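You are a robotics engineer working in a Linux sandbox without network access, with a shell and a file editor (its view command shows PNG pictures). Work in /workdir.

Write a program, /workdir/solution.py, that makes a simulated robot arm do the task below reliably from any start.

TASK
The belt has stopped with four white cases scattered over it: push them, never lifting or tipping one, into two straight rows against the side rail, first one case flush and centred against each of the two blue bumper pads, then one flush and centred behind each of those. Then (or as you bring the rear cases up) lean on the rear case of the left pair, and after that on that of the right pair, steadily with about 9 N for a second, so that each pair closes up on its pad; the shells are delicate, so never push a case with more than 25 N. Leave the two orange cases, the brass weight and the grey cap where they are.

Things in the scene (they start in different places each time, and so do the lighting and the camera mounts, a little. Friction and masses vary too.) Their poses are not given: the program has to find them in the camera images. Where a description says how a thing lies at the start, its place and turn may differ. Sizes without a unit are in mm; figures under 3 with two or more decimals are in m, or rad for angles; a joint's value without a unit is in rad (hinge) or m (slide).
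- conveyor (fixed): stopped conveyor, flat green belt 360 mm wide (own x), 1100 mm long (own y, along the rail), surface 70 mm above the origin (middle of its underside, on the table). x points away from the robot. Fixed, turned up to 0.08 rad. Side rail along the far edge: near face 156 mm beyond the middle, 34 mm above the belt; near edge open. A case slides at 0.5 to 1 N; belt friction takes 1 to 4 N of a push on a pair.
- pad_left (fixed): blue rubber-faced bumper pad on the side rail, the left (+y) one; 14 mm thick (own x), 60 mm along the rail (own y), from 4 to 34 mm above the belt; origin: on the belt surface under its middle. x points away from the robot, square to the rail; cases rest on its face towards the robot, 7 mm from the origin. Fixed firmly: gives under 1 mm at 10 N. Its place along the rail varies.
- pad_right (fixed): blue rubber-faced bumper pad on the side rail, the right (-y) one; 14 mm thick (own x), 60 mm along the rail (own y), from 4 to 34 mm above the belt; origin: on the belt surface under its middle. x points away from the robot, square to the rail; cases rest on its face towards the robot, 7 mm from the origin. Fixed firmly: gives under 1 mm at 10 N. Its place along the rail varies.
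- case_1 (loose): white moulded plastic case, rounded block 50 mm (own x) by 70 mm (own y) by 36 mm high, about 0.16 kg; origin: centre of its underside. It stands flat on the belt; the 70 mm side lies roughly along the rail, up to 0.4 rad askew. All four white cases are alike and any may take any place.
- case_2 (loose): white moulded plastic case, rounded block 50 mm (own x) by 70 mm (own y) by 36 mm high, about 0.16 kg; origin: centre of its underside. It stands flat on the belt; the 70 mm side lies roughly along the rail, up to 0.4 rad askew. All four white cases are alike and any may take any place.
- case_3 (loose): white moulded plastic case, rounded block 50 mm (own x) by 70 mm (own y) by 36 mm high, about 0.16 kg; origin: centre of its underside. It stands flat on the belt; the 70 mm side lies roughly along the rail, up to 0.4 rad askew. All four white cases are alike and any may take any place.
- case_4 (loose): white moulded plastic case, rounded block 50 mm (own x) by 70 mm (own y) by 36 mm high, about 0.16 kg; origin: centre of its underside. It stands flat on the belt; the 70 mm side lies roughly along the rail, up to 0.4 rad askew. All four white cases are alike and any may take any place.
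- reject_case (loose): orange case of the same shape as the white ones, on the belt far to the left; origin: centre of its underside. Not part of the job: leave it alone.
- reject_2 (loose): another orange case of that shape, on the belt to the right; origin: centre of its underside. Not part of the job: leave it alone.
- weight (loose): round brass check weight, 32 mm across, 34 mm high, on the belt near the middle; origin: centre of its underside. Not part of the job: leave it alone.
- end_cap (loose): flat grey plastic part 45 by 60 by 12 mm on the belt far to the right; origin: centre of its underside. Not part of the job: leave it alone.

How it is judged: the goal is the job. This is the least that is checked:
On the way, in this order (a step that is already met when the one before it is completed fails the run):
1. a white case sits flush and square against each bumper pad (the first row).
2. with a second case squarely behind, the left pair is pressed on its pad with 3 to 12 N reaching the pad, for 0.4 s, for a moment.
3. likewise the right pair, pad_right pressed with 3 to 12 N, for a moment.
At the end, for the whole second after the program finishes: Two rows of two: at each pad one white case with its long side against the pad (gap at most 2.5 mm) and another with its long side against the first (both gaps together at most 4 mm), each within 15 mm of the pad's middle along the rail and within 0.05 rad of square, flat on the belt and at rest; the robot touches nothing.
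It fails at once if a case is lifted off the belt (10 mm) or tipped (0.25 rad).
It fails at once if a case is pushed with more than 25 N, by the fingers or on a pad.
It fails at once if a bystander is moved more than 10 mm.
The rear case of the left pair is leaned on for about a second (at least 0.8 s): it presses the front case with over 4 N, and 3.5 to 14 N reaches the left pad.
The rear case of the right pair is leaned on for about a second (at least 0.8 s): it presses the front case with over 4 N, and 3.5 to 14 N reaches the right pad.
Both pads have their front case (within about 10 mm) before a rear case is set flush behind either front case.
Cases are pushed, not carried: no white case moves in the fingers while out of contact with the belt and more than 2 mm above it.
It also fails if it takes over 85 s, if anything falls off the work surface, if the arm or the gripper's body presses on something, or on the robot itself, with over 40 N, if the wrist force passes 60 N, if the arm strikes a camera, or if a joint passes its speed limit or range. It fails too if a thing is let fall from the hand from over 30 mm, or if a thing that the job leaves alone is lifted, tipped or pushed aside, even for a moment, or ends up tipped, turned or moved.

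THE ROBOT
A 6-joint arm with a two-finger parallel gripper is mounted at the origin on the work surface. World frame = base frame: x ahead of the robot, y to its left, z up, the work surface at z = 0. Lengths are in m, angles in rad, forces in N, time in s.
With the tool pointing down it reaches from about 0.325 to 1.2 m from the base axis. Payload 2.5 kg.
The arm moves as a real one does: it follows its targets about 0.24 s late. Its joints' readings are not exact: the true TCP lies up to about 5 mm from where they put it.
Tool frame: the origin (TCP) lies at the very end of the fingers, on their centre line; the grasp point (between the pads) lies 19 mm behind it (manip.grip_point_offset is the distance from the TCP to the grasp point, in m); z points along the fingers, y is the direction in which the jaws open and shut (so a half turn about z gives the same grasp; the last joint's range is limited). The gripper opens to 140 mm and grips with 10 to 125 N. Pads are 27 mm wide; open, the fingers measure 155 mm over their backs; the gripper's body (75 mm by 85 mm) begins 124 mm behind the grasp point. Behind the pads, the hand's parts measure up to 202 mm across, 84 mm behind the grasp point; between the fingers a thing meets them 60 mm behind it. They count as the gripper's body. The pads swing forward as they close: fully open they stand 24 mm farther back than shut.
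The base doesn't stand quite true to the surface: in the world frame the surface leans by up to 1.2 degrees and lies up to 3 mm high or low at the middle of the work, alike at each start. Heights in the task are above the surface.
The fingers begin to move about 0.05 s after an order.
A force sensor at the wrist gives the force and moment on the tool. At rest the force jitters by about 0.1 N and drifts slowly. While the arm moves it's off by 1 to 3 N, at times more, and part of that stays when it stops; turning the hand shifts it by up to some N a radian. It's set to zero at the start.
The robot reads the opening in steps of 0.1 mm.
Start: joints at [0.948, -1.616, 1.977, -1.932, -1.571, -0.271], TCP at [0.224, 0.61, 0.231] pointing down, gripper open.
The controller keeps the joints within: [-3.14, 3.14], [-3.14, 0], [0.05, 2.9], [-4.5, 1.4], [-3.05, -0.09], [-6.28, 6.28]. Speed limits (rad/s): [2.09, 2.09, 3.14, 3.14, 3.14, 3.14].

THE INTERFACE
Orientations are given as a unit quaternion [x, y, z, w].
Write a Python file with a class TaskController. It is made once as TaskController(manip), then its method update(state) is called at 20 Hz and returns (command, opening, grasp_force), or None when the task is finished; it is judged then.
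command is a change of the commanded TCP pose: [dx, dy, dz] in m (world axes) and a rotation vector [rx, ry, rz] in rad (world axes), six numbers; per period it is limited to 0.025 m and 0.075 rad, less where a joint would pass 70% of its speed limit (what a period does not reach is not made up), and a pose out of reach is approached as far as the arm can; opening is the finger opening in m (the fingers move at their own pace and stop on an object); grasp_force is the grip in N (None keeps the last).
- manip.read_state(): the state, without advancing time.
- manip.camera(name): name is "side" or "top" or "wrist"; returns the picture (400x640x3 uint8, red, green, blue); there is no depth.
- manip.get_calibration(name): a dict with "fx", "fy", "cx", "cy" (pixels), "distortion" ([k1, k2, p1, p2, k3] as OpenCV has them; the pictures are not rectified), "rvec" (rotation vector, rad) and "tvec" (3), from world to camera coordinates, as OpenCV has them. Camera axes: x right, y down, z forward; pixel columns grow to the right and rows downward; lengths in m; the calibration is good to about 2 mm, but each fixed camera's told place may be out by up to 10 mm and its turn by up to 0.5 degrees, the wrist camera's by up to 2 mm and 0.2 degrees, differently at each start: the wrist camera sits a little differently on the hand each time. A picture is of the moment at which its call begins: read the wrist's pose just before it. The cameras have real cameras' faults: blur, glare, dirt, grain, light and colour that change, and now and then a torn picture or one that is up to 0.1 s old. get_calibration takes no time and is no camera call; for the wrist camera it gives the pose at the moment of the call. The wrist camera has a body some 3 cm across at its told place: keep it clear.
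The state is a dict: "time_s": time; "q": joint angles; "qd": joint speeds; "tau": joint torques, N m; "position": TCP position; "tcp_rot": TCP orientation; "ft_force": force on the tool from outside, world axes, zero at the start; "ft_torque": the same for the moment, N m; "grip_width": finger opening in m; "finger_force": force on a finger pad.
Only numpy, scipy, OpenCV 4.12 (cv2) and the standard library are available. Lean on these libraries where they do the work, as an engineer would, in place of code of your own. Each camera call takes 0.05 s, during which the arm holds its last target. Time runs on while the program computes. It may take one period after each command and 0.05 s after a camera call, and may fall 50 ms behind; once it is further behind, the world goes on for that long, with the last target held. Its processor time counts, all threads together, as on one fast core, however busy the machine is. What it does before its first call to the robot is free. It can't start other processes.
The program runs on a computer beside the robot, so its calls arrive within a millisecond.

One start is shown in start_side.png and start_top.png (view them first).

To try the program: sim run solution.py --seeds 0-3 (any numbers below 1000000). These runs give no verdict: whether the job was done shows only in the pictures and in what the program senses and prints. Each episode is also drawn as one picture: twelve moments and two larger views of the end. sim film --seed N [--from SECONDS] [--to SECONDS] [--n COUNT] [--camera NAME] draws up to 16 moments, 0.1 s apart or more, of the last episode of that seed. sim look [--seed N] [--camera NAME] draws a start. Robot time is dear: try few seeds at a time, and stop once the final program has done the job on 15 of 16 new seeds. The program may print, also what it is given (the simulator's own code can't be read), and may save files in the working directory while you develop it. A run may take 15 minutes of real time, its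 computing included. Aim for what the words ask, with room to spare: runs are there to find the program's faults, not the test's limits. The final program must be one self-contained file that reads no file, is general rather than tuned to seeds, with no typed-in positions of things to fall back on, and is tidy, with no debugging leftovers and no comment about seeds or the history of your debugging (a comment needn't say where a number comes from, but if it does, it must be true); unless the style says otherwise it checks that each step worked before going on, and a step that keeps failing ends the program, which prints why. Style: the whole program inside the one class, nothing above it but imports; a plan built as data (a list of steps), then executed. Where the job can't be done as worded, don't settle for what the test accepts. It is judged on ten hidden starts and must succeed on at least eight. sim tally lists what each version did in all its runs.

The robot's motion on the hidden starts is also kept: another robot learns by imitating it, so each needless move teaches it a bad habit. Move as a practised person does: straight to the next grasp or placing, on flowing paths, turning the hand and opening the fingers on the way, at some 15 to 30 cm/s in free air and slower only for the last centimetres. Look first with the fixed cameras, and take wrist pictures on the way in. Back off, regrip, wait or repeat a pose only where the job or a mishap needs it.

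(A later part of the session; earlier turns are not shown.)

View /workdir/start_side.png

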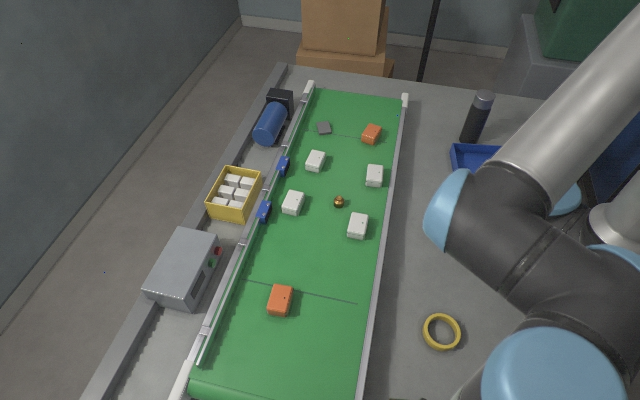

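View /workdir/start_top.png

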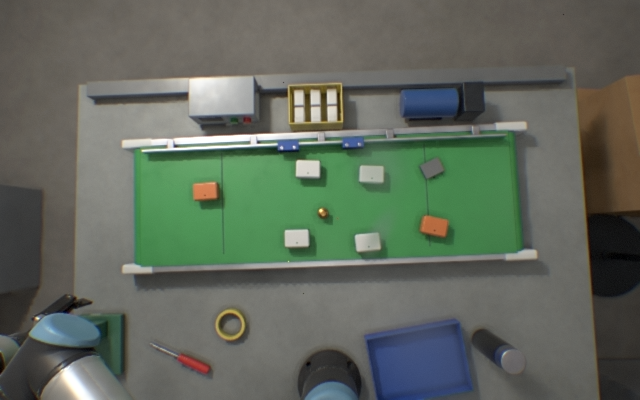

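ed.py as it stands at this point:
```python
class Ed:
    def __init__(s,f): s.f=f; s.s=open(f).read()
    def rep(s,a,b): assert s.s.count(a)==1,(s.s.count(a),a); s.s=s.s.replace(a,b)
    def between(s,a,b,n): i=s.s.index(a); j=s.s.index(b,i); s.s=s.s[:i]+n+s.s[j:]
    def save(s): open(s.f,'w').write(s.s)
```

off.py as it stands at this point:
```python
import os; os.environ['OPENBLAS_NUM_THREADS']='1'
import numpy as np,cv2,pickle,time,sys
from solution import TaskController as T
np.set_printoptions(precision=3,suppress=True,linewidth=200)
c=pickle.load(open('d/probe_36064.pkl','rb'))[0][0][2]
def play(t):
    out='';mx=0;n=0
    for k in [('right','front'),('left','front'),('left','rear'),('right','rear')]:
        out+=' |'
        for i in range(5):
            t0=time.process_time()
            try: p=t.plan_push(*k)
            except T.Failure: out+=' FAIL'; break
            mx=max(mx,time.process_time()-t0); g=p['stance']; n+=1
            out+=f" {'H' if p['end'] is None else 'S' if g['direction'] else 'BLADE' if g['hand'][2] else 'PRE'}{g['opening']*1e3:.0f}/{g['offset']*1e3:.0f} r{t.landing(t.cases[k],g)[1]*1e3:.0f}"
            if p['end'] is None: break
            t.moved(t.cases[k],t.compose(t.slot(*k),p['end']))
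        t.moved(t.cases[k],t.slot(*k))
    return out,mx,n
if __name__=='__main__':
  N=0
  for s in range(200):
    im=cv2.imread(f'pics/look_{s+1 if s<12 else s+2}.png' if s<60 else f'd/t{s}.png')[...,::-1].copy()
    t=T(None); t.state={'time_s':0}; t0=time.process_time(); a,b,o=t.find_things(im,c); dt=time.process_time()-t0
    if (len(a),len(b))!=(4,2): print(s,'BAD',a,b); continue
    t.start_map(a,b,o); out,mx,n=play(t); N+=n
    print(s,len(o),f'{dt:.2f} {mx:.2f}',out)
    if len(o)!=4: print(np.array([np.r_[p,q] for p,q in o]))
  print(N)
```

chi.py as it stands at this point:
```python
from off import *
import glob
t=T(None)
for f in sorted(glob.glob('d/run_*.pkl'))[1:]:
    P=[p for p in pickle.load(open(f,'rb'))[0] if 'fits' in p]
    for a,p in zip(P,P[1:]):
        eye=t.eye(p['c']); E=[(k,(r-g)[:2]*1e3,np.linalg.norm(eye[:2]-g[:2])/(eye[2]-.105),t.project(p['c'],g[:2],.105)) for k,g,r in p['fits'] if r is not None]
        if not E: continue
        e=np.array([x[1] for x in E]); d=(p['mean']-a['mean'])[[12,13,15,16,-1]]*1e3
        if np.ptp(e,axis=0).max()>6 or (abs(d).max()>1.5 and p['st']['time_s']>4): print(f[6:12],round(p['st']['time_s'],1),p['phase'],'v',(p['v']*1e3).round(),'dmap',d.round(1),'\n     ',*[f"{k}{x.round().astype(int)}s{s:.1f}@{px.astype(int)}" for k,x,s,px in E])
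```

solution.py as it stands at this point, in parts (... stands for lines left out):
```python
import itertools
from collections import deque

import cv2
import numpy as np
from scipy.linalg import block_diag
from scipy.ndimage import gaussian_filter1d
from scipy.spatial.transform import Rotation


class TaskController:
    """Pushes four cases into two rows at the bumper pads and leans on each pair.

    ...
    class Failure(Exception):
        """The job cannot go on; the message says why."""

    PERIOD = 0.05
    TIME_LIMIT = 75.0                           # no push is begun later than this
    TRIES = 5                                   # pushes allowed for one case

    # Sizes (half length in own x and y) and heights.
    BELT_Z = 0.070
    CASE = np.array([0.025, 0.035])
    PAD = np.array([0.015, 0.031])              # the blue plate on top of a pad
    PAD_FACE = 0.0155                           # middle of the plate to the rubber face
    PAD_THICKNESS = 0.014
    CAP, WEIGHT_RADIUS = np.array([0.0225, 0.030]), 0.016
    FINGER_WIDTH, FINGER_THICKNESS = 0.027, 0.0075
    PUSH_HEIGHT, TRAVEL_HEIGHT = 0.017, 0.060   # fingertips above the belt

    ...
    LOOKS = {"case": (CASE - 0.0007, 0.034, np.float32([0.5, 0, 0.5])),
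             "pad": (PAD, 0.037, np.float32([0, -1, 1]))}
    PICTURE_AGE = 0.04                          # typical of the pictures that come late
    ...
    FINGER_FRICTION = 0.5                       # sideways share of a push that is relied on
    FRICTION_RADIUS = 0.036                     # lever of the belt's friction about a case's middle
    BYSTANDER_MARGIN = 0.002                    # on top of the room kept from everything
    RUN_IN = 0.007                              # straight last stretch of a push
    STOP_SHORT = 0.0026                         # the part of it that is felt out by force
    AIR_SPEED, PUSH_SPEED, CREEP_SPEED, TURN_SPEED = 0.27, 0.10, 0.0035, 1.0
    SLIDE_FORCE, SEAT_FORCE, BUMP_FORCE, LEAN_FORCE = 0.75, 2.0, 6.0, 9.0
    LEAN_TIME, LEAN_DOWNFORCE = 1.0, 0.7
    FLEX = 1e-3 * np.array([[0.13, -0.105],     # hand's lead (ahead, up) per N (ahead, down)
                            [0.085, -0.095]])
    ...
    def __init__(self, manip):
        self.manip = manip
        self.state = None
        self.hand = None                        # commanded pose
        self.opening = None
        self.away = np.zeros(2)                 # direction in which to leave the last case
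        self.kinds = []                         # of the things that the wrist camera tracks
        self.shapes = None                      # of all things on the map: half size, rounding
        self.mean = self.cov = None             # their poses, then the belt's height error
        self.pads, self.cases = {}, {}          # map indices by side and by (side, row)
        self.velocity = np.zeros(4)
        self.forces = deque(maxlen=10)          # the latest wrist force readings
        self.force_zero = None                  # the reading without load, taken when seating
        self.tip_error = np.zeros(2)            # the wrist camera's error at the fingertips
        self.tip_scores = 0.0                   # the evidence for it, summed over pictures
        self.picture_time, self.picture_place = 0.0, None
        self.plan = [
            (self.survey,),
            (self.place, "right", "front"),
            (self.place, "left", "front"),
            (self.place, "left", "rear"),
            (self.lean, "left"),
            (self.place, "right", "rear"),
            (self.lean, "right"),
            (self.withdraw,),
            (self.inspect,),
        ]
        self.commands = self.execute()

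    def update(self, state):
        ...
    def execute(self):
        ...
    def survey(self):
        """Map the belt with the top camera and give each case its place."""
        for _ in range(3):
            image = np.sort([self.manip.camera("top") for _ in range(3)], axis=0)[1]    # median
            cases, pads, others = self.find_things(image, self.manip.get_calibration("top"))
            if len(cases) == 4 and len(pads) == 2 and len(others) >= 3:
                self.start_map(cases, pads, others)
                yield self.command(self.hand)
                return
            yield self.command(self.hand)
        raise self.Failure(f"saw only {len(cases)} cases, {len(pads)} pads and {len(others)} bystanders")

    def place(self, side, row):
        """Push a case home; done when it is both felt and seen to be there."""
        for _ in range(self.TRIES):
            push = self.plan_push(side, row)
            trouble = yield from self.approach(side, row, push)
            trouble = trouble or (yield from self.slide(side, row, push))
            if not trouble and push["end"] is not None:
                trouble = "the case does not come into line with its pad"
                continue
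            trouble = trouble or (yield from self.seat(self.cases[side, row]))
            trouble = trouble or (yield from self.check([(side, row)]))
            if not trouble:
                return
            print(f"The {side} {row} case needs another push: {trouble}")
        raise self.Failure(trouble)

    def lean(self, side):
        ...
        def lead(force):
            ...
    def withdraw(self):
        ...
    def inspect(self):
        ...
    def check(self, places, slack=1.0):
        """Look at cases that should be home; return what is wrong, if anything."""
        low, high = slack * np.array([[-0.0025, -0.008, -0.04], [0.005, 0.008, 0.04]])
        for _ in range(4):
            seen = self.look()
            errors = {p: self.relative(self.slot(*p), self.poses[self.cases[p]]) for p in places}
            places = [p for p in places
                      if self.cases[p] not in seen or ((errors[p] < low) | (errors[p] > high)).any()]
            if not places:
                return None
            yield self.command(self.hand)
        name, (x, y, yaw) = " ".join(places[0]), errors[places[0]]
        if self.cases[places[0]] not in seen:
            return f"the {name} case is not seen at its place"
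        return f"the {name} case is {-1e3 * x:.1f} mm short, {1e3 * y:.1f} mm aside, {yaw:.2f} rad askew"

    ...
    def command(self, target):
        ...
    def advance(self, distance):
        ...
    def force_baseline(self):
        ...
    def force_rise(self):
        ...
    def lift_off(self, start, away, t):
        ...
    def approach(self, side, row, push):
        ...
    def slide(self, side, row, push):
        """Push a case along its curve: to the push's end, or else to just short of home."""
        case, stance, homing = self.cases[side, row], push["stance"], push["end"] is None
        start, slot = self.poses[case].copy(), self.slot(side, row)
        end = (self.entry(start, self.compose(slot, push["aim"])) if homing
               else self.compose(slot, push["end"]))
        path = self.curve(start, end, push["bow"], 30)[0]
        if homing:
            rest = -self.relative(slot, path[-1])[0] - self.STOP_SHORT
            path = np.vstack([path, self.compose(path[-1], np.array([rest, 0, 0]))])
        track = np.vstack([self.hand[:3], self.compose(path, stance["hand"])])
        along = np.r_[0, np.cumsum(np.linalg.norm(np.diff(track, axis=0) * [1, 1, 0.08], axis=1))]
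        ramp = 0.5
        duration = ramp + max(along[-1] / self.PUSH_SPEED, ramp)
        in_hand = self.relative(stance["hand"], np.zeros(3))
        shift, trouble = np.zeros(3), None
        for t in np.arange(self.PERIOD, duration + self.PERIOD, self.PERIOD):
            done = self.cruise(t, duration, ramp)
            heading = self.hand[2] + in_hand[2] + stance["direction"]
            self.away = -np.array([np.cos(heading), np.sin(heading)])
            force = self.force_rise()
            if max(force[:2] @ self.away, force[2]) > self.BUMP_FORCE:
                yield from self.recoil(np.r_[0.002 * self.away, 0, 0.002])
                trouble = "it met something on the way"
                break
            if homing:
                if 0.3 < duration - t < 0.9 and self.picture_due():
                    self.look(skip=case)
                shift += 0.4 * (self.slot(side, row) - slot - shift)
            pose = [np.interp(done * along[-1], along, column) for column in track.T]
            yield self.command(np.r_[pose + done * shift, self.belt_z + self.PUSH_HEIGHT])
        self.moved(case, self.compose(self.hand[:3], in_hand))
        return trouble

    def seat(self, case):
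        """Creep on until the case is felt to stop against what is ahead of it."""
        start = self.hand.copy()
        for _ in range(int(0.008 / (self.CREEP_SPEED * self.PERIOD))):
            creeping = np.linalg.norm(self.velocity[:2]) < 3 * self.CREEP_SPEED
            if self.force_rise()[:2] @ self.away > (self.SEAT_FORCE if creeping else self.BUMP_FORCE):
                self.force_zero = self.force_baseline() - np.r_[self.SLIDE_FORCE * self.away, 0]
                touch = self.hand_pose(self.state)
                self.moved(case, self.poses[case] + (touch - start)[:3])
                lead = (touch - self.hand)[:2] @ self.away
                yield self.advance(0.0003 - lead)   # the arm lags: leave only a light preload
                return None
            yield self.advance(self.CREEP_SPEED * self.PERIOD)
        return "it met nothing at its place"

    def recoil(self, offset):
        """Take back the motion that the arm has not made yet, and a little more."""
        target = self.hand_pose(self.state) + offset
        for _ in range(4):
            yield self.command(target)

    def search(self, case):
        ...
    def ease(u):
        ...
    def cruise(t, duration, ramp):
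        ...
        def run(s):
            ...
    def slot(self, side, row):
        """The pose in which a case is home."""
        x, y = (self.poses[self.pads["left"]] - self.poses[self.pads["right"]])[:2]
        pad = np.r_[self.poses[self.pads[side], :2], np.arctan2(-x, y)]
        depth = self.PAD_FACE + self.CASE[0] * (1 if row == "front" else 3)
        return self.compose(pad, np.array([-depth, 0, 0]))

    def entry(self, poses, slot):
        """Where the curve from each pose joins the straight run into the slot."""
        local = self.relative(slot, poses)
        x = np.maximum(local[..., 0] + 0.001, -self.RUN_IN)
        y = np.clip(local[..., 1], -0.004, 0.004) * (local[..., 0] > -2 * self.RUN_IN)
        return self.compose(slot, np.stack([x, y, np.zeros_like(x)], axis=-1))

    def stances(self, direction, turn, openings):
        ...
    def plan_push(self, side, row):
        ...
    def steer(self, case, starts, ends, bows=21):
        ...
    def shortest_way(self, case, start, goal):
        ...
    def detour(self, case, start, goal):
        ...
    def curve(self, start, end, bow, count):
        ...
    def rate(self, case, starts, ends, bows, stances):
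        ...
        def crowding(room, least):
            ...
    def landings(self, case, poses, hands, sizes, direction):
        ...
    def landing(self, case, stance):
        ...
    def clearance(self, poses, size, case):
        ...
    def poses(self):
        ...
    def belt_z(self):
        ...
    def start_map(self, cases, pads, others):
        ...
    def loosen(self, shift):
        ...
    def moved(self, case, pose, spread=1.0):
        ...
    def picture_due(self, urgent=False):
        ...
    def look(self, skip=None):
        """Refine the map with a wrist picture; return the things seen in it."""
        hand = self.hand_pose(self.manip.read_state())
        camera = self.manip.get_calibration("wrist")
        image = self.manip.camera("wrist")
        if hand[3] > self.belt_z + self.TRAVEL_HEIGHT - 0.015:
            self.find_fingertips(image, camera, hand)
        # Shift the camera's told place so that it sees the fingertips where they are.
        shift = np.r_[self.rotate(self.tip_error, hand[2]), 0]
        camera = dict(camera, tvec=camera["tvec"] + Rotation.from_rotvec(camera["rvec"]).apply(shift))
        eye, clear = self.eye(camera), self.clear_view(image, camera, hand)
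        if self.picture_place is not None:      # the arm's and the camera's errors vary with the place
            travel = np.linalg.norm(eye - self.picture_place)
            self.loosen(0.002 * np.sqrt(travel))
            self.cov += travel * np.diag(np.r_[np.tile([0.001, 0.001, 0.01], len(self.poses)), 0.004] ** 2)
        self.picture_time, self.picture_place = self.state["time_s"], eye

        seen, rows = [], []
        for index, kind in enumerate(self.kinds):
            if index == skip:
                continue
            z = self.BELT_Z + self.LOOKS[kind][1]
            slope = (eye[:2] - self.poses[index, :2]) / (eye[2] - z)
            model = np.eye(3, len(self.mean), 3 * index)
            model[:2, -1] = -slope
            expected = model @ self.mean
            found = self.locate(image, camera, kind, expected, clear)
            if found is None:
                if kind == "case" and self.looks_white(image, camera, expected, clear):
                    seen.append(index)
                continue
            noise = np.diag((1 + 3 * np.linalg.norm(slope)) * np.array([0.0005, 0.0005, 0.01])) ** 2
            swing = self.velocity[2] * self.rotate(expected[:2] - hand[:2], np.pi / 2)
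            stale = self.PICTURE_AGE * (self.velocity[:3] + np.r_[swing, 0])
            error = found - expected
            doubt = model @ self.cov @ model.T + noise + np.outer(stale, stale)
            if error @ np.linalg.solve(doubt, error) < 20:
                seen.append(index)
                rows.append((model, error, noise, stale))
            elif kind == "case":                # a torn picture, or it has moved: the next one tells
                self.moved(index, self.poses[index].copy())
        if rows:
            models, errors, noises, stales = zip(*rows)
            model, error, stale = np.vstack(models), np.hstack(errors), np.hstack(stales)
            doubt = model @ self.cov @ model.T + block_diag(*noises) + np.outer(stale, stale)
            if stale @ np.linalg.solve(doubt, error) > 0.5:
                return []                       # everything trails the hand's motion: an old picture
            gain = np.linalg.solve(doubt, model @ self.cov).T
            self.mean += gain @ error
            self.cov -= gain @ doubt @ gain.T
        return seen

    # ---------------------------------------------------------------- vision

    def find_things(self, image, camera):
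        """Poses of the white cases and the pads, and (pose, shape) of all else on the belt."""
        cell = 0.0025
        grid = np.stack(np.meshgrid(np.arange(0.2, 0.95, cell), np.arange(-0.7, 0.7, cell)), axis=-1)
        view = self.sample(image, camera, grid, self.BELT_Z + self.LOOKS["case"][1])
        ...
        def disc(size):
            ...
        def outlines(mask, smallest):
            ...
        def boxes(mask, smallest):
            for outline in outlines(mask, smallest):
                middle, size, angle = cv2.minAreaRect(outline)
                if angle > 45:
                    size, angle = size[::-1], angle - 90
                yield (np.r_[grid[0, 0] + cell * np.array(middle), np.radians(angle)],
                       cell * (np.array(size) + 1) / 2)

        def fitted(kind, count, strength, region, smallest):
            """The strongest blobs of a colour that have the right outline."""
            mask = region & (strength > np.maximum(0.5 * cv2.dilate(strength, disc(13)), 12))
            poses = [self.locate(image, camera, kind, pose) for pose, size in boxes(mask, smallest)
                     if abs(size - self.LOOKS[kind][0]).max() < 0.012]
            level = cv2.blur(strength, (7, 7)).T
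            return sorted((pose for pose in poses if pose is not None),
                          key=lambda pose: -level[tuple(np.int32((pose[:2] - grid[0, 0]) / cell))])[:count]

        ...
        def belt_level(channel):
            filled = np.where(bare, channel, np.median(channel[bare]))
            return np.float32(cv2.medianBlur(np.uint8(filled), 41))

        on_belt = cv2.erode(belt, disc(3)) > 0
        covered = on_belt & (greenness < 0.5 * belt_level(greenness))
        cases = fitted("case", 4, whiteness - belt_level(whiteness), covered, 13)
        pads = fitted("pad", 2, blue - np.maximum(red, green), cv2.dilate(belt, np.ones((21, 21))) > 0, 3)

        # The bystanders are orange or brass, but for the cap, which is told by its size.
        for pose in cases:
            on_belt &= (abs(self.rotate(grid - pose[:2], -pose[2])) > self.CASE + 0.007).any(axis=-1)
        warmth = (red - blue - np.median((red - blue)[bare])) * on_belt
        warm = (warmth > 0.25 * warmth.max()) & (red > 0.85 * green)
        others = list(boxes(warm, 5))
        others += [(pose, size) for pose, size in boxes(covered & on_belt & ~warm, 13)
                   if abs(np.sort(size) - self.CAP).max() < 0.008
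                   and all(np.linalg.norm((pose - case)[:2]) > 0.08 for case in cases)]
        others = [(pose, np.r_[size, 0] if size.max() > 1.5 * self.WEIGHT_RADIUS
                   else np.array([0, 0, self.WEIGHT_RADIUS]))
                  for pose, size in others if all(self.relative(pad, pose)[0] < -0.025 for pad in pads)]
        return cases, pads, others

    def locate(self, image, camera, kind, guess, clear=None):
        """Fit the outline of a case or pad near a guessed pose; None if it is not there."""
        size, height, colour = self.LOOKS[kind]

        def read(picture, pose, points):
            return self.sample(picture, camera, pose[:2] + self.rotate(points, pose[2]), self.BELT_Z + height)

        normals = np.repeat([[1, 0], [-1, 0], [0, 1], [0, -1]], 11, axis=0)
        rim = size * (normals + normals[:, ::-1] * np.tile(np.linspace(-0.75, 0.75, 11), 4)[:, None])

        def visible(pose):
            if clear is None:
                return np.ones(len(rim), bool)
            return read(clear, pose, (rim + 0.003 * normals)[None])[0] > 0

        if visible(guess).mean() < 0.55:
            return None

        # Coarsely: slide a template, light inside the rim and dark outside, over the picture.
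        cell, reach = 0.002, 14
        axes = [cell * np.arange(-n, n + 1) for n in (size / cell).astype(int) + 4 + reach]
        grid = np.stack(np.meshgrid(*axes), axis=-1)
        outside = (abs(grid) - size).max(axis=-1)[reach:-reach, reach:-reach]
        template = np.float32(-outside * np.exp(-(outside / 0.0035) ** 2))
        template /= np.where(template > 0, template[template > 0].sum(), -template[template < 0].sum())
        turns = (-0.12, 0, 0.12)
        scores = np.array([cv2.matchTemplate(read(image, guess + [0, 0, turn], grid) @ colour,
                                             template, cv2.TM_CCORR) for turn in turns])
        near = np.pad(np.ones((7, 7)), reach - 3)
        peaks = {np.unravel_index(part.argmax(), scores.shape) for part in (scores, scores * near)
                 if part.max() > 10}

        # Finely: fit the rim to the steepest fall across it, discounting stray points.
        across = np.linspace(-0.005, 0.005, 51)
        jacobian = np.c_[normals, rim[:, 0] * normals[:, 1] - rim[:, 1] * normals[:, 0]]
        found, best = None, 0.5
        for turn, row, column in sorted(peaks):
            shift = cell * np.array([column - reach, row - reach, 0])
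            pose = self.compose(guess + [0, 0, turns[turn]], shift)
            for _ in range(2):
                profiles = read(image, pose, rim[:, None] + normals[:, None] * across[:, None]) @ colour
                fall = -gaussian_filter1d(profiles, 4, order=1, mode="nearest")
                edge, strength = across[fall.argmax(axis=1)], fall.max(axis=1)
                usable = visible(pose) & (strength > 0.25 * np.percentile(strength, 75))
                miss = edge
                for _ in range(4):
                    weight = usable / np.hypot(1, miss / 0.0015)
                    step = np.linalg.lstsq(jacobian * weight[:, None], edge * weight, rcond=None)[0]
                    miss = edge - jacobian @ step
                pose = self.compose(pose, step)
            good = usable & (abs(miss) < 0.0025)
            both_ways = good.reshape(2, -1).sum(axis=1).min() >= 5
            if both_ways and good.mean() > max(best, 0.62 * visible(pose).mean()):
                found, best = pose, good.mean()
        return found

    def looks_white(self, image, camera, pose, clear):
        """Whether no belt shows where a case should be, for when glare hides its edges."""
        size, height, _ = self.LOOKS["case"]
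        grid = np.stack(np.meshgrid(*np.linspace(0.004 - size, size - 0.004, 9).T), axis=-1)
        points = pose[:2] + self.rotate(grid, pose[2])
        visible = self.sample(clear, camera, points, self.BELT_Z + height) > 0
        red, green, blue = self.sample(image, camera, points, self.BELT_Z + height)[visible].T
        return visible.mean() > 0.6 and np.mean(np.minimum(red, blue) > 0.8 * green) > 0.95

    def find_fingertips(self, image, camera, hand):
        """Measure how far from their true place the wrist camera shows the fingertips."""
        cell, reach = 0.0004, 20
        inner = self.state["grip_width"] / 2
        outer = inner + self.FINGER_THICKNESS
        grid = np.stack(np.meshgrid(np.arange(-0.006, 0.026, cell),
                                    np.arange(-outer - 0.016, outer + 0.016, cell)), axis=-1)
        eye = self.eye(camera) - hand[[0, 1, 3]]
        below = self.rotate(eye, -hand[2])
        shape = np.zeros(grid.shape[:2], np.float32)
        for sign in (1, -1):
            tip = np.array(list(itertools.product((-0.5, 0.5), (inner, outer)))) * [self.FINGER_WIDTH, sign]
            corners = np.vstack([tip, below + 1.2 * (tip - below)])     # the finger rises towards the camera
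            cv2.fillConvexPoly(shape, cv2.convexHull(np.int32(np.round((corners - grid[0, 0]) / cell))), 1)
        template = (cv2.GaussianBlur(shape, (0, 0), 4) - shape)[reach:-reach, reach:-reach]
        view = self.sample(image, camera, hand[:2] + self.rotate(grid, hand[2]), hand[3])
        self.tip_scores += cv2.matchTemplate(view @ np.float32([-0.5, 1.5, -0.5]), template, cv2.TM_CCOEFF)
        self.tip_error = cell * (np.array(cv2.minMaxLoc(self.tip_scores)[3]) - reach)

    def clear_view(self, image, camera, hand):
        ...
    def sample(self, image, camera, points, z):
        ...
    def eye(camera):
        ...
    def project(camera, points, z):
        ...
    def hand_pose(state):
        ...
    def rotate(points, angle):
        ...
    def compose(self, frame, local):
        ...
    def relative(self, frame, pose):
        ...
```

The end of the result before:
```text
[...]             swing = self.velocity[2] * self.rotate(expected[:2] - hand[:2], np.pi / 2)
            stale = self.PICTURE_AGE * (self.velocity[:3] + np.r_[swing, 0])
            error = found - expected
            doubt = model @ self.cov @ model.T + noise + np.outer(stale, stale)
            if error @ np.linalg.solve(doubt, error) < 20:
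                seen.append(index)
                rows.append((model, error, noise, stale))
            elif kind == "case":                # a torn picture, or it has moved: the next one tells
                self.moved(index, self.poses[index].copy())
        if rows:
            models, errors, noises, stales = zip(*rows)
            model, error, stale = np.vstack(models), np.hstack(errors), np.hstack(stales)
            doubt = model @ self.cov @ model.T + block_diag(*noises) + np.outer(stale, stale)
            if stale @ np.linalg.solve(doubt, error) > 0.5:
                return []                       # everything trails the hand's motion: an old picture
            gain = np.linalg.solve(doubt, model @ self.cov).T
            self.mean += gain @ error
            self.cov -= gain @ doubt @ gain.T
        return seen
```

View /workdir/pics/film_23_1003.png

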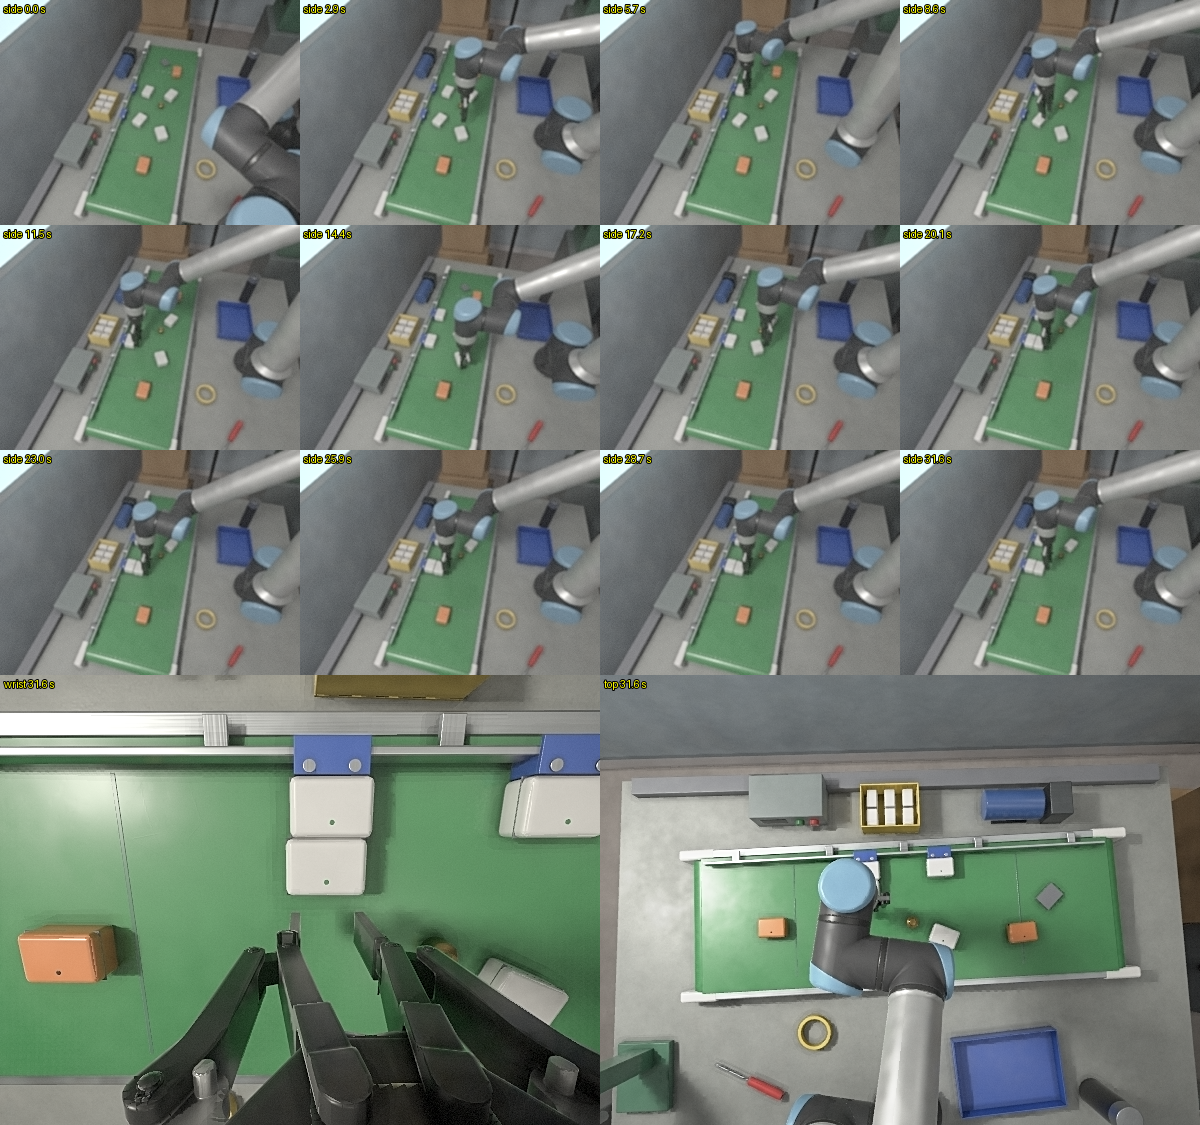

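```bash
cd /workdir; cp solution.py v1.py; python3 - <<'E'
from ed import Ed
e=Ed('solution.py')
e.between("            found = self.locate(image, camera, kind, expected, clear)","    # ---------------------------------------------------------------- vision",'''            visible, framed, white = self.glimpse(image, camera, kind, expected, clear)
            slant, found = np.linalg.norm(slope), None
            # Seen very obliquely, a case's side is too easily taken for its top.
            if visible > 0.6 and framed and (kind == "pad" or slant < 0.75):
                found = self.locate(image, camera, kind, expected, clear)
            if found is not None:
                noise = (1 + 3 * slant + 15 * (1 - visible)) * np.array([0.0005, 0.0005, 0.01])
                drift = (self.velocity[2] * self.rotate(expected[:2] - hand[:2], np.pi / 2)
                         - self.velocity[3] * slope)
                stale = self.PICTURE_AGE * (self.velocity[:3] + np.r_[drift, 0])
                sightings[index] = model, found - expected, noise, stale
            elif kind == "case" and visible > 0.6 and white:
                seen.append(index)
        return seen + self.fuse(sightings)

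    def fuse(self, sightings):
        """Update the map with those of a picture's sightings that agree; return which they are."""
        while sightings:
            model, error, noise, stale = map(np.concatenate, zip(*sightings.values()))
            trust = np.linalg.inv(model @ self.cov @ model.T + np.diag(noise ** 2) + np.outer(stale, stale))
            pull = trust @ error
            surprise = abs(pull) / np.sqrt(np.diag(trust))
            if surprise.max() > 3.5:            # a bad fit, a torn picture or a wrong map: doubt the thing more
                index = list(sightings)[surprise.argmax() // 3]
                rows = slice(3 * index, 3 * index + 3)
                spread = 1 if self.kinds[index] == "pad" else 2
                self.cov[rows, rows] += np.diag(spread * np.array([0.0012, 0.0012, 0.02])) ** 2
                del sightings[index]
            elif stale @ pull > 0.5:            # everything trails the hand's motion: an old picture
                return []
            else:
                self.mean += self.cov @ model.T @ pull
                self.cov -= self.cov @ model.T @ trust @ model @ self.cov
                self.cov = (self.cov + self.cov.T) / 2
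                break
        return list(sightings)

''')
e.rep("        seen, rows = [], []","        seen, sightings = [], {}")
e.rep("from scipy.linalg import block_diag\n","")
e.between("    def looks_white(","    def find_fingertips",'''    def glimpse(self, image, camera, kind, pose, clear):
        """Of a thing's expected top: the share in view, whether all is in the frame, whether it is white."""
        size, height, _ = self.LOOKS[kind]
        grid = np.stack(np.meshgrid(*np.linspace(0.004 - size, size - 0.004, 9).T), axis=-1)
        points, z = pose[:2] + self.rotate(grid, pose[2]), self.BELT_Z + height
        pixels = self.project(camera, points, z)
        framed = ((pixels > 8) & (pixels + 8 < image.shape[1::-1])).all()
        visible = self.sample(clear, camera, points, z) > 0
        red, green, blue = self.sample(image, camera, points, z)[visible].T
        return visible.mean(), framed, np.sum(np.minimum(red, blue) > 0.8 * green) > 0.95 * visible.sum()

''')
# shared template
e.between("        axes = [cell * np.arange(-n","        turns = (-0.12",'''        template = self.template(size, cell)
        axes = [cell * np.arange(-n, n + 1) for n in np.array(template.shape[::-1]) // 2 + reach]
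        grid = np.stack(np.meshgrid(*axes), axis=-1)
''')
e.rep("# Coarsely: slide a template, light inside the rim and dark outside, over the picture.","# Coarsely: slide a template over the picture; keep the best match and the best near one.")
e.rep("    def locate(",'''    def template(self, size, cell, turn=0.0):
        """Filter that gives the mean fall in brightness outward across a rectangle's rim."""
        extent = abs(self.rotate(size * [[1, 1], [1, -1]], turn)).max(axis=0)
        axes = [cell * np.arange(-n, n + 1) for n in (extent / cell).astype(int) + 4]
        outside = (abs(self.rotate(np.stack(np.meshgrid(*axes), axis=-1), -turn)) - size).max(axis=-1)
        weights = -outside * np.exp(-(outside / 0.0035) ** 2)
        return np.float32(weights / np.where(weights > 0, weights[weights > 0].sum(), -weights[weights < 0].sum()))

    def locate(''')
e.between("        def fitted(","        # The bystanders are orange",'''        greenness = green - np.maximum(red, blue)
        bare = greenness > 0.35 * np.percentile(greenness, 85)
        patches = [patch for patch in outlines(bare, 5) if cv2.contourArea(patch) * cell ** 2 > 0.04]
        if not patches:
            return [], [], []
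        belt = cv2.fillConvexPoly(np.zeros(bare.shape, np.uint8), cv2.convexHull(np.vstack(patches)), 1)

        # The pads are the two bluest things of their size beside the belt.
        blueness = blue - np.maximum(red, green)
        mask = blueness > np.maximum(0.5 * cv2.dilate(blueness, disc(13)), 12)
        pads = [self.locate(image, camera, "pad", pose)
                for pose, size in boxes(mask * cv2.dilate(belt, np.ones((31, 31))), 3)
                if abs(size - self.PAD).max() < 0.012]
        level = cv2.blur(blueness, (7, 7)).T
        pads = sorted((pose for pose in pads if pose is not None),
                      key=lambda pose: -level[tuple(np.int32((pose[:2] - grid[0, 0]) / cell))])[:2]
        if len(pads) < 2:
            return [], pads, []

        # They fix the belt's edges even where glare whitens it. The cases are the clearest outlines on it.
        x, y = (pads[0] - pads[1])[:2]
        across, along = cv2.split(self.rotate(grid - np.mean(pads, axis=0)[:2], np.arctan(x / y)))
        on_belt = (across < -0.025) & (across > -self.BELT_DEPTH) & (abs(along) < self.BELT_LENGTH / 2 - 0.05)
        turns = np.linspace(-0.6, 0.6, 9)
        scores = np.array([cv2.filter2D((red + blue) / 2, -1, self.template(self.CASE, cell, turn))
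                           for turn in turns])
        pale = (np.minimum(red, blue) > 0.75 * green) & (blue > 0.7 * red)
        score = scores.max(axis=0) * cv2.erode(np.uint8(on_belt & pale), disc(9))
        cases = []
        while len(cases) < 4 and score.max() > 7:
            peak = np.unravel_index(score.argmax(), score.shape)
            pose = self.locate(image, camera, "case", np.r_[grid[peak], turns[scores[:, *peak].argmax()]])
            found = pose is not None and np.linalg.norm(pose[:2] - grid[peak]) < 0.02
            cv2.circle(score, (int(peak[1]), int(peak[0])), 24 if found else 6, 0, -1)
            if found:
                cases.append(pose)

''')
e.rep("boxes(covered & on_belt & ~warm, 13)","boxes(on_belt & ~bare & ~warm, 13)")
e.rep('''                   else np.array([0, 0, self.WEIGHT_RADIUS]))
                  for pose, size in others if all(self.relative(pad, pose)[0] < -0.025 for pad in pads)]''','''                   else np.array([0, 0, self.WEIGHT_RADIUS])) for pose, size in others]''')
e.rep("scores[:, *peak]","scores[:, peak[0], peak[1]]")
e.rep("if part.max() > 10}","if part.max() > 7}")
e.rep("    BELT_Z = 0.070\n","    BELT_Z = 0.070\n    BELT_DEPTH, BELT_LENGTH = 0.336, 1.1        # in full: from the rail to the open edge, and along it\n")
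# side camera fallback
e.rep('''        for _ in range(3):
            image = np.sort([self.manip.camera("top")''','''        for name in ("top", "top", "side", "side"):
            image = np.sort([self.manip.camera(name)''')
e.rep('get_calibration("top")','get_calibration(name)')
e.rep("Map the belt with the top camera and give","Map the belt with the top camera, or failing that the side one, and give")
# touch memory
e.rep("        self.tip_error = np.zeros(2) ","        self.felt = {}                          # where a case was last felt to stop, by (side, row)\n        self.tip_error = np.zeros(2) ")
e.rep("self.seat(self.cases[side, row]))","self.seat(side, row))")
e.rep("def seat(self, case):","def seat(self, side, row):")
e.rep('''        start = self.hand.copy()
        for _ in range(int(0.008''','''        case, start = self.cases[side, row], self.hand.copy()
        for _ in range(int(0.012''')
e.rep('''                lead = (touch - self.hand)''','''                self.felt[side, row] = self.poses[case].copy()
                if row == "front":
                    self.felt[side, "rear"] = self.poses[case] + np.r_[2 * self.CASE[0] * self.away, 0]
                lead = (touch - self.hand)''')
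e.rep("        start, slot = self.poses[case].copy(), self.slot(side, row)\n","        start, slot = self.poses[case].copy(), self.safe_slot(side, row)\n")
e.rep("0.4 * (self.slot(side, row) - slot - shift)","0.4 * (self.safe_slot(side, row) - slot - shift)")
e.rep("    def entry(",'''    def safe_slot(self, side, row):
        """The slot, but no deeper than touch has shown the way to be free."""
        slot = self.slot(side, row)
        short = self.relative(slot, self.felt.get((side, row), slot))[0]
        return self.compose(slot, np.array([min(short, 0.0), 0, 0]))

    def entry(''')
e.save()
E
cp off.txt off_old.txt; python3 off.py > off.txt; grep -E '^[0-9]+ ' off.txt | grep -v '^[0-9]* 4 '; grep -E 'FAIL|BAD' off.txt; tail -2 off.txt
cat > cmp.py <<'E'
from off import *
import v1,glob
L=pickle.load(open('d/probe_36064.pkl','rb'))[0]
def dist(a,b): return max(min(np.linalg.norm((p-q)[:2]) for q in b) for p in a)
for s in range(200):
    im=cv2.imread(f'pics/look_{s+1 if s<12 else s+2}.png' if s<60 else f'd/t{s}.png')[...,::-1].copy()
    a=T(None).find_things(im,c); b=v1.TaskController(None).find_things(im,c)
    if dist(a[0],b[0])>.002 or dist(b[0],a[0])>.002 or sum(q[2]>0 for _,q in a[2])!=1: print('diff',s,a[0],b[0],a[2])
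for s in range(16):
    a=T(None).find_things(cv2.imread(f'd/s{s}.png')[...,::-1].copy(),L[3][2]); b=T(None).find_things(cv2.imread(f'pics/look_{s+1 if s<12 else s+2}.png')[...,::-1].copy(),c)
    r=''
    if [len(x) for x in a[:2]]==[4,2]:
        X=[]
        for q in a,b: t=T(None); t.start_map(*q); X.append(t.relative(t.slot('left','front'),t.poses))
        r=dist(X[0][:4],X[1][:4]),dist([p for p,(_,q) in zip(X[1][6:],b[2]) if q[2]],X[0][6:])
    print('side',s,[len(x) for x in a],np.array(r))
for f in glob.glob('d/run_*.pkl'):
    P=pickle.load(open(f,'rb'))[0]; print([len(x) for x in T(None).find_things(np.sort([p['im'] for p in P[:3]],0)[1],P[0]['c'])],end='')
E
python3 cmp.py
```

```text
11 5 0.20 0.04  | S2/-8 r8 H44/0 r8 | H44/0 r8 | H44/0 r8 | H44/0 r8
22 3 0.23 0.02  | S2/0 r8 H44/0 r8 | H44/0 r8 | H44/0 r8 | H44/0 r8
158 5 0.22 0.03  | H44/0 r8 | H44/0 r8 | H44/0 r8 | S2/0 r8 H44/0 r8
199 4 0.22 0.02  | H44/0 r8 | S2/8 r8 H44/0 r8 | H44/0 r8 | H44/0 r8
971
diff 11 [array([ 0.529, -0.128,  0.018]), array([0.584, 0.107, 0.314]), array([0.435, 0.16 , 0.142]), array([ 0.447, -0.085,  0.082])] [array([ 0.447, -0.085,  0.08 ]), array([ 0.529, -0.128,  0.019]), array([0.584, 0.107, 0.314]), array([0.435, 0.159, 0.14 ])] [(array([0.552, 0.322, 0.588]), array([0.032, 0.04 , 0.   ])), (array([0.484, 0.044, 0.   ]), array([0.   , 0.   , 0.016])), (array([ 0.395, -0.323, -0.219]), array([0.029, 0.04 , 0.   ])), (array([ 0.567, -0.407,  0.322]), array([0.024, 0.03 , 0.   ])), (array([ 0.321, -0.457,  0.   ]), array([0.   , 0.   , 0.016]))]
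diff 45 [array([0.539, 0.094, 0.009]), array([ 0.405, -0.155, -0.167]), array([ 0.603, -0.058, -0.173]), array([ 0.391,  0.146, -0.267])] [array([ 0.391,  0.146, -0.267]), array([ 0.6  , -0.057, -0.19 ]), array([0.539, 0.094, 0.007]), array([ 0.405, -0.155, -0.168])] [(array([0.581, 0.356, 0.54 ]), array([0.033, 0.041, 0.   ])), (array([0.451, 0.006, 0.   ]), array([0.   , 0.   , 0.016])), (array([ 0.483, -0.332,  0.785]), array([0.03 , 0.042, 0.   ])), (array([ 0.625, -0.387, -0.278]), array([0.024, 0.032, 0.   ]))]
side 0 [4, 2, 4] [0.013 0.013]
side 1 [4, 2, 4] [0.007 0.014]
side 2 [4, 2, 4] [0.019 0.019]
side 3 [4, 2, 4] [0.011 0.013]
side 4 [4, 2, 4] [0.007 0.013]
side 5 [3, 2, 4] 
side 6 [4, 2, 4] [0.017 0.019]
side 7 [4, 2, 4] [0.003 0.008]
side 8 [4, 2, 4] [0.019 0.018]
side 9 [4, 2, 4] [0.012 0.02 ]
side 10 [4, 2, 4] [0.017 0.022]
side 11 [4, 2, 4] [0.004 0.166]
side 12 [4, 2, 5] [0.092 0.015]
side 13 [4, 2, 4] [0.011 0.015]
side 14 [4, 2, 4] [0.021 0.02 ]
side 15 [4, 2, 4] [0.013 0.016]
[4, 2, 4][4, 2, 4][4, 2, 4][4, 2, 4][4, 2, 4][4, 2, 4][4, 2, 4][4, 2, 4][4, 2, 4][4, 2, 4][4, 2, 4][4, 2, 4]
```

```bash
cd /workdir; python3 - <<'E'
from ed import Ed
e=Ed('solution.py')
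e.rep('''        for name in ("top", "top", "side", "side"):
            image = np.sort([self.manip.camera(name)''','''        for _ in range(4):
            image = np.sort([self.manip.camera("top")''')
e.rep('get_calibration(name)','get_calibration("top")')
e.rep("top camera, or failing that the side one, and give","top camera and give")
e.rep('''        return np.float32(weights / np.where(weights > 0, weights[weights > 0].sum(), -weights[weights < 0].sum()))
''','''        inside = weights > 0
        return np.float32(weights / np.where(inside, weights[inside].sum(), -weights[~inside].sum()))
''')
e.rep("# a bad fit, a torn picture or a wrong map: doubt the thing more","# a bad fit, a torn picture, or perhaps the map is wrong")
e.save()
E
cat > stress.py <<'E'
from off import *
import v1,glob
rng=np.random.default_rng(0); bad=[0,0]
for s in range(60,160):
    im=cv2.imread(f'd/t{s}.png')[...,::-1].astype(float); y,x=np.mgrid[:400,:640]
    ref=T(None).find_things(np.uint8(im),c)
    im=np.uint8(np.clip(im+rng.uniform(40,120)*np.exp(-((x-rng.uniform(220,430))**2+(y-rng.uniform(140,260))**2)/2/rng.uniform(25,80)**2)[...,None],0,255))
    for i,K in enumerate((v1.TaskController,T)):
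        a=K(None).find_things(im,c); n=[len(q) for q in a]; w=[p for p,q in ref[2] if q[2]][0]
        if n[:2]!=[4,2] or n[2]<3 or min(np.linalg.norm((p-w)[:2]) for p,_ in a[2])>.005 or max(min(np.linalg.norm((p-q)[:2]) for q in ref[0]) for p in a[0])>.005:
            bad[i]+=1
            if i: print(s,n); cv2.imwrite(f'd/g{bad[1]}.png',im[110:300,150:500,::-1])
print('glare failures old/new',bad)
class M:
    def read_state(s): return s.p['st']
    def get_calibration(s,n): return s.p['c0']
    def camera(s,n): return s.p['im']
for f in ['288544','328730','364142','55127','678937','904239','687057']:
  P,rows,U=pickle.load(open(f'd/run_{f}.pkl','rb'))
  for K in (v1.TaskController,T):
    res=[]
    for trial in range(5):
      class F(K):
        def locate(s,im,c,k,g,clear=None):
            r=super().locate(im,c,k,g,clear)
            return r+s.velocity[:3]*.1+np.r_[rng.normal(0,.004,2),0] if trial and r is not None and clear is not None and rng.random()<.08 else r
      m=M(); t=F(m); t.start_map(*t.find_things(np.sort([p['im'] for p in P[:3]],0)[1],P[0]['c'])); order=[('right','front'),('left','front'),('left','rear'),('right','rear')]; n=0; E=[]; un=0
      for j,(t0,k,pu) in enumerate(U):
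        t1=U[j+1][0] if j+1<len(U) else 99; key=order[n]; i=t.cases[key]; seen=False; did=False
        for p in [p for p in P[3:] if t0+.01<p['st']['time_s']<=t1+.01]:
            m.p=p; t.state=p['st']; t.velocity=p['v']
            if p['phase']=='check' and not did:
                did=True; g=pu.get('stance') or pu['grip']; q=t.compose(t.hand_pose(p['st'])[:3],-g['hand']); E.append(t.relative(t.slot(*key),q)[0]*1e3); t.moved(i,q); un+=10*(i not in t.look()); continue
            seen|=i in t.look(skip=i if p['phase']=='slide' else None)
        un+=not seen
        if pu['end'] is None: n+=1
        else: t.moved(i,t.compose(t.slot(*key),pu['end']))
      res.append((np.round(E,1).tolist(),un) if not trial else round(min(E),1).item())
    print(f,K.__module__,res)
E
python3 stress.py
```

```text
63 [3, 2, 4]
64 [3, 2, 4]
105 [0, 1, 0]
116 [3, 2, 4]
135 [0, 1, 0]
glare failures old/new [8, 5]
288544 v1 [([0.2, -0.3, -1.2, -0.5], 0), -1.2, -2.7, -2.1, -1.2]
288544 solution [([0.3, 0.1, -0.6, -0.3], 0), -0.4, -0.3, -0.3, -0.9]
328730 v1 [([-0.5, -0.7, -0.4, -0.7], 0), -0.5, -0.2, -1.0, -1.4]
328730 solution [([0.1, -0.4, -0.5, -0.9], 0), -1.0, -0.5, -0.9, -1.0]
364142 v1 [([0.1, -0.1, -0.2, 0.4], 0), -0.1, -0.2, -0.3, -0.2]
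364142 solution [([0.3, -0.1, 0.0, -0.4], 0), -0.4, -0.2, -0.6, -1.0]
55127 v1 [([0.3, 0.2, -0.2, -0.3], 0), -0.2, -1.0, -0.3, -0.4]
55127 solution [([1.1, 0.3, 0.0, -0.5], 0), -0.3, -0.4, -0.3, -0.9]
678937 v1 [([-0.1, 0.3, 0.8, 0.4], 0), -0.3, 0.4, -0.1, -0.2]
678937 solution [([0.1, 0.4, 0.5, 0.1], 0), 0.2, 0.1, -1.0, -0.2]
904239 v1 [([-0.2, -0.2, -0.3, -0.9], 0), -1.6, -1.4, -1.0, -1.3]
904239 solution [([0.1, -0.1, -0.1, -0.9], 0), -0.5, -0.8, -1.0, -0.9]
687057 v1 [([0.2, 0.3, 0.0, -0.7], 0), -0.4, -0.6, 0.1, -0.9]
687057 solution [([0.4, 0.4, 0.2, -0.7], 0), -0.3, -0.7, -0.5, -0.8]
```

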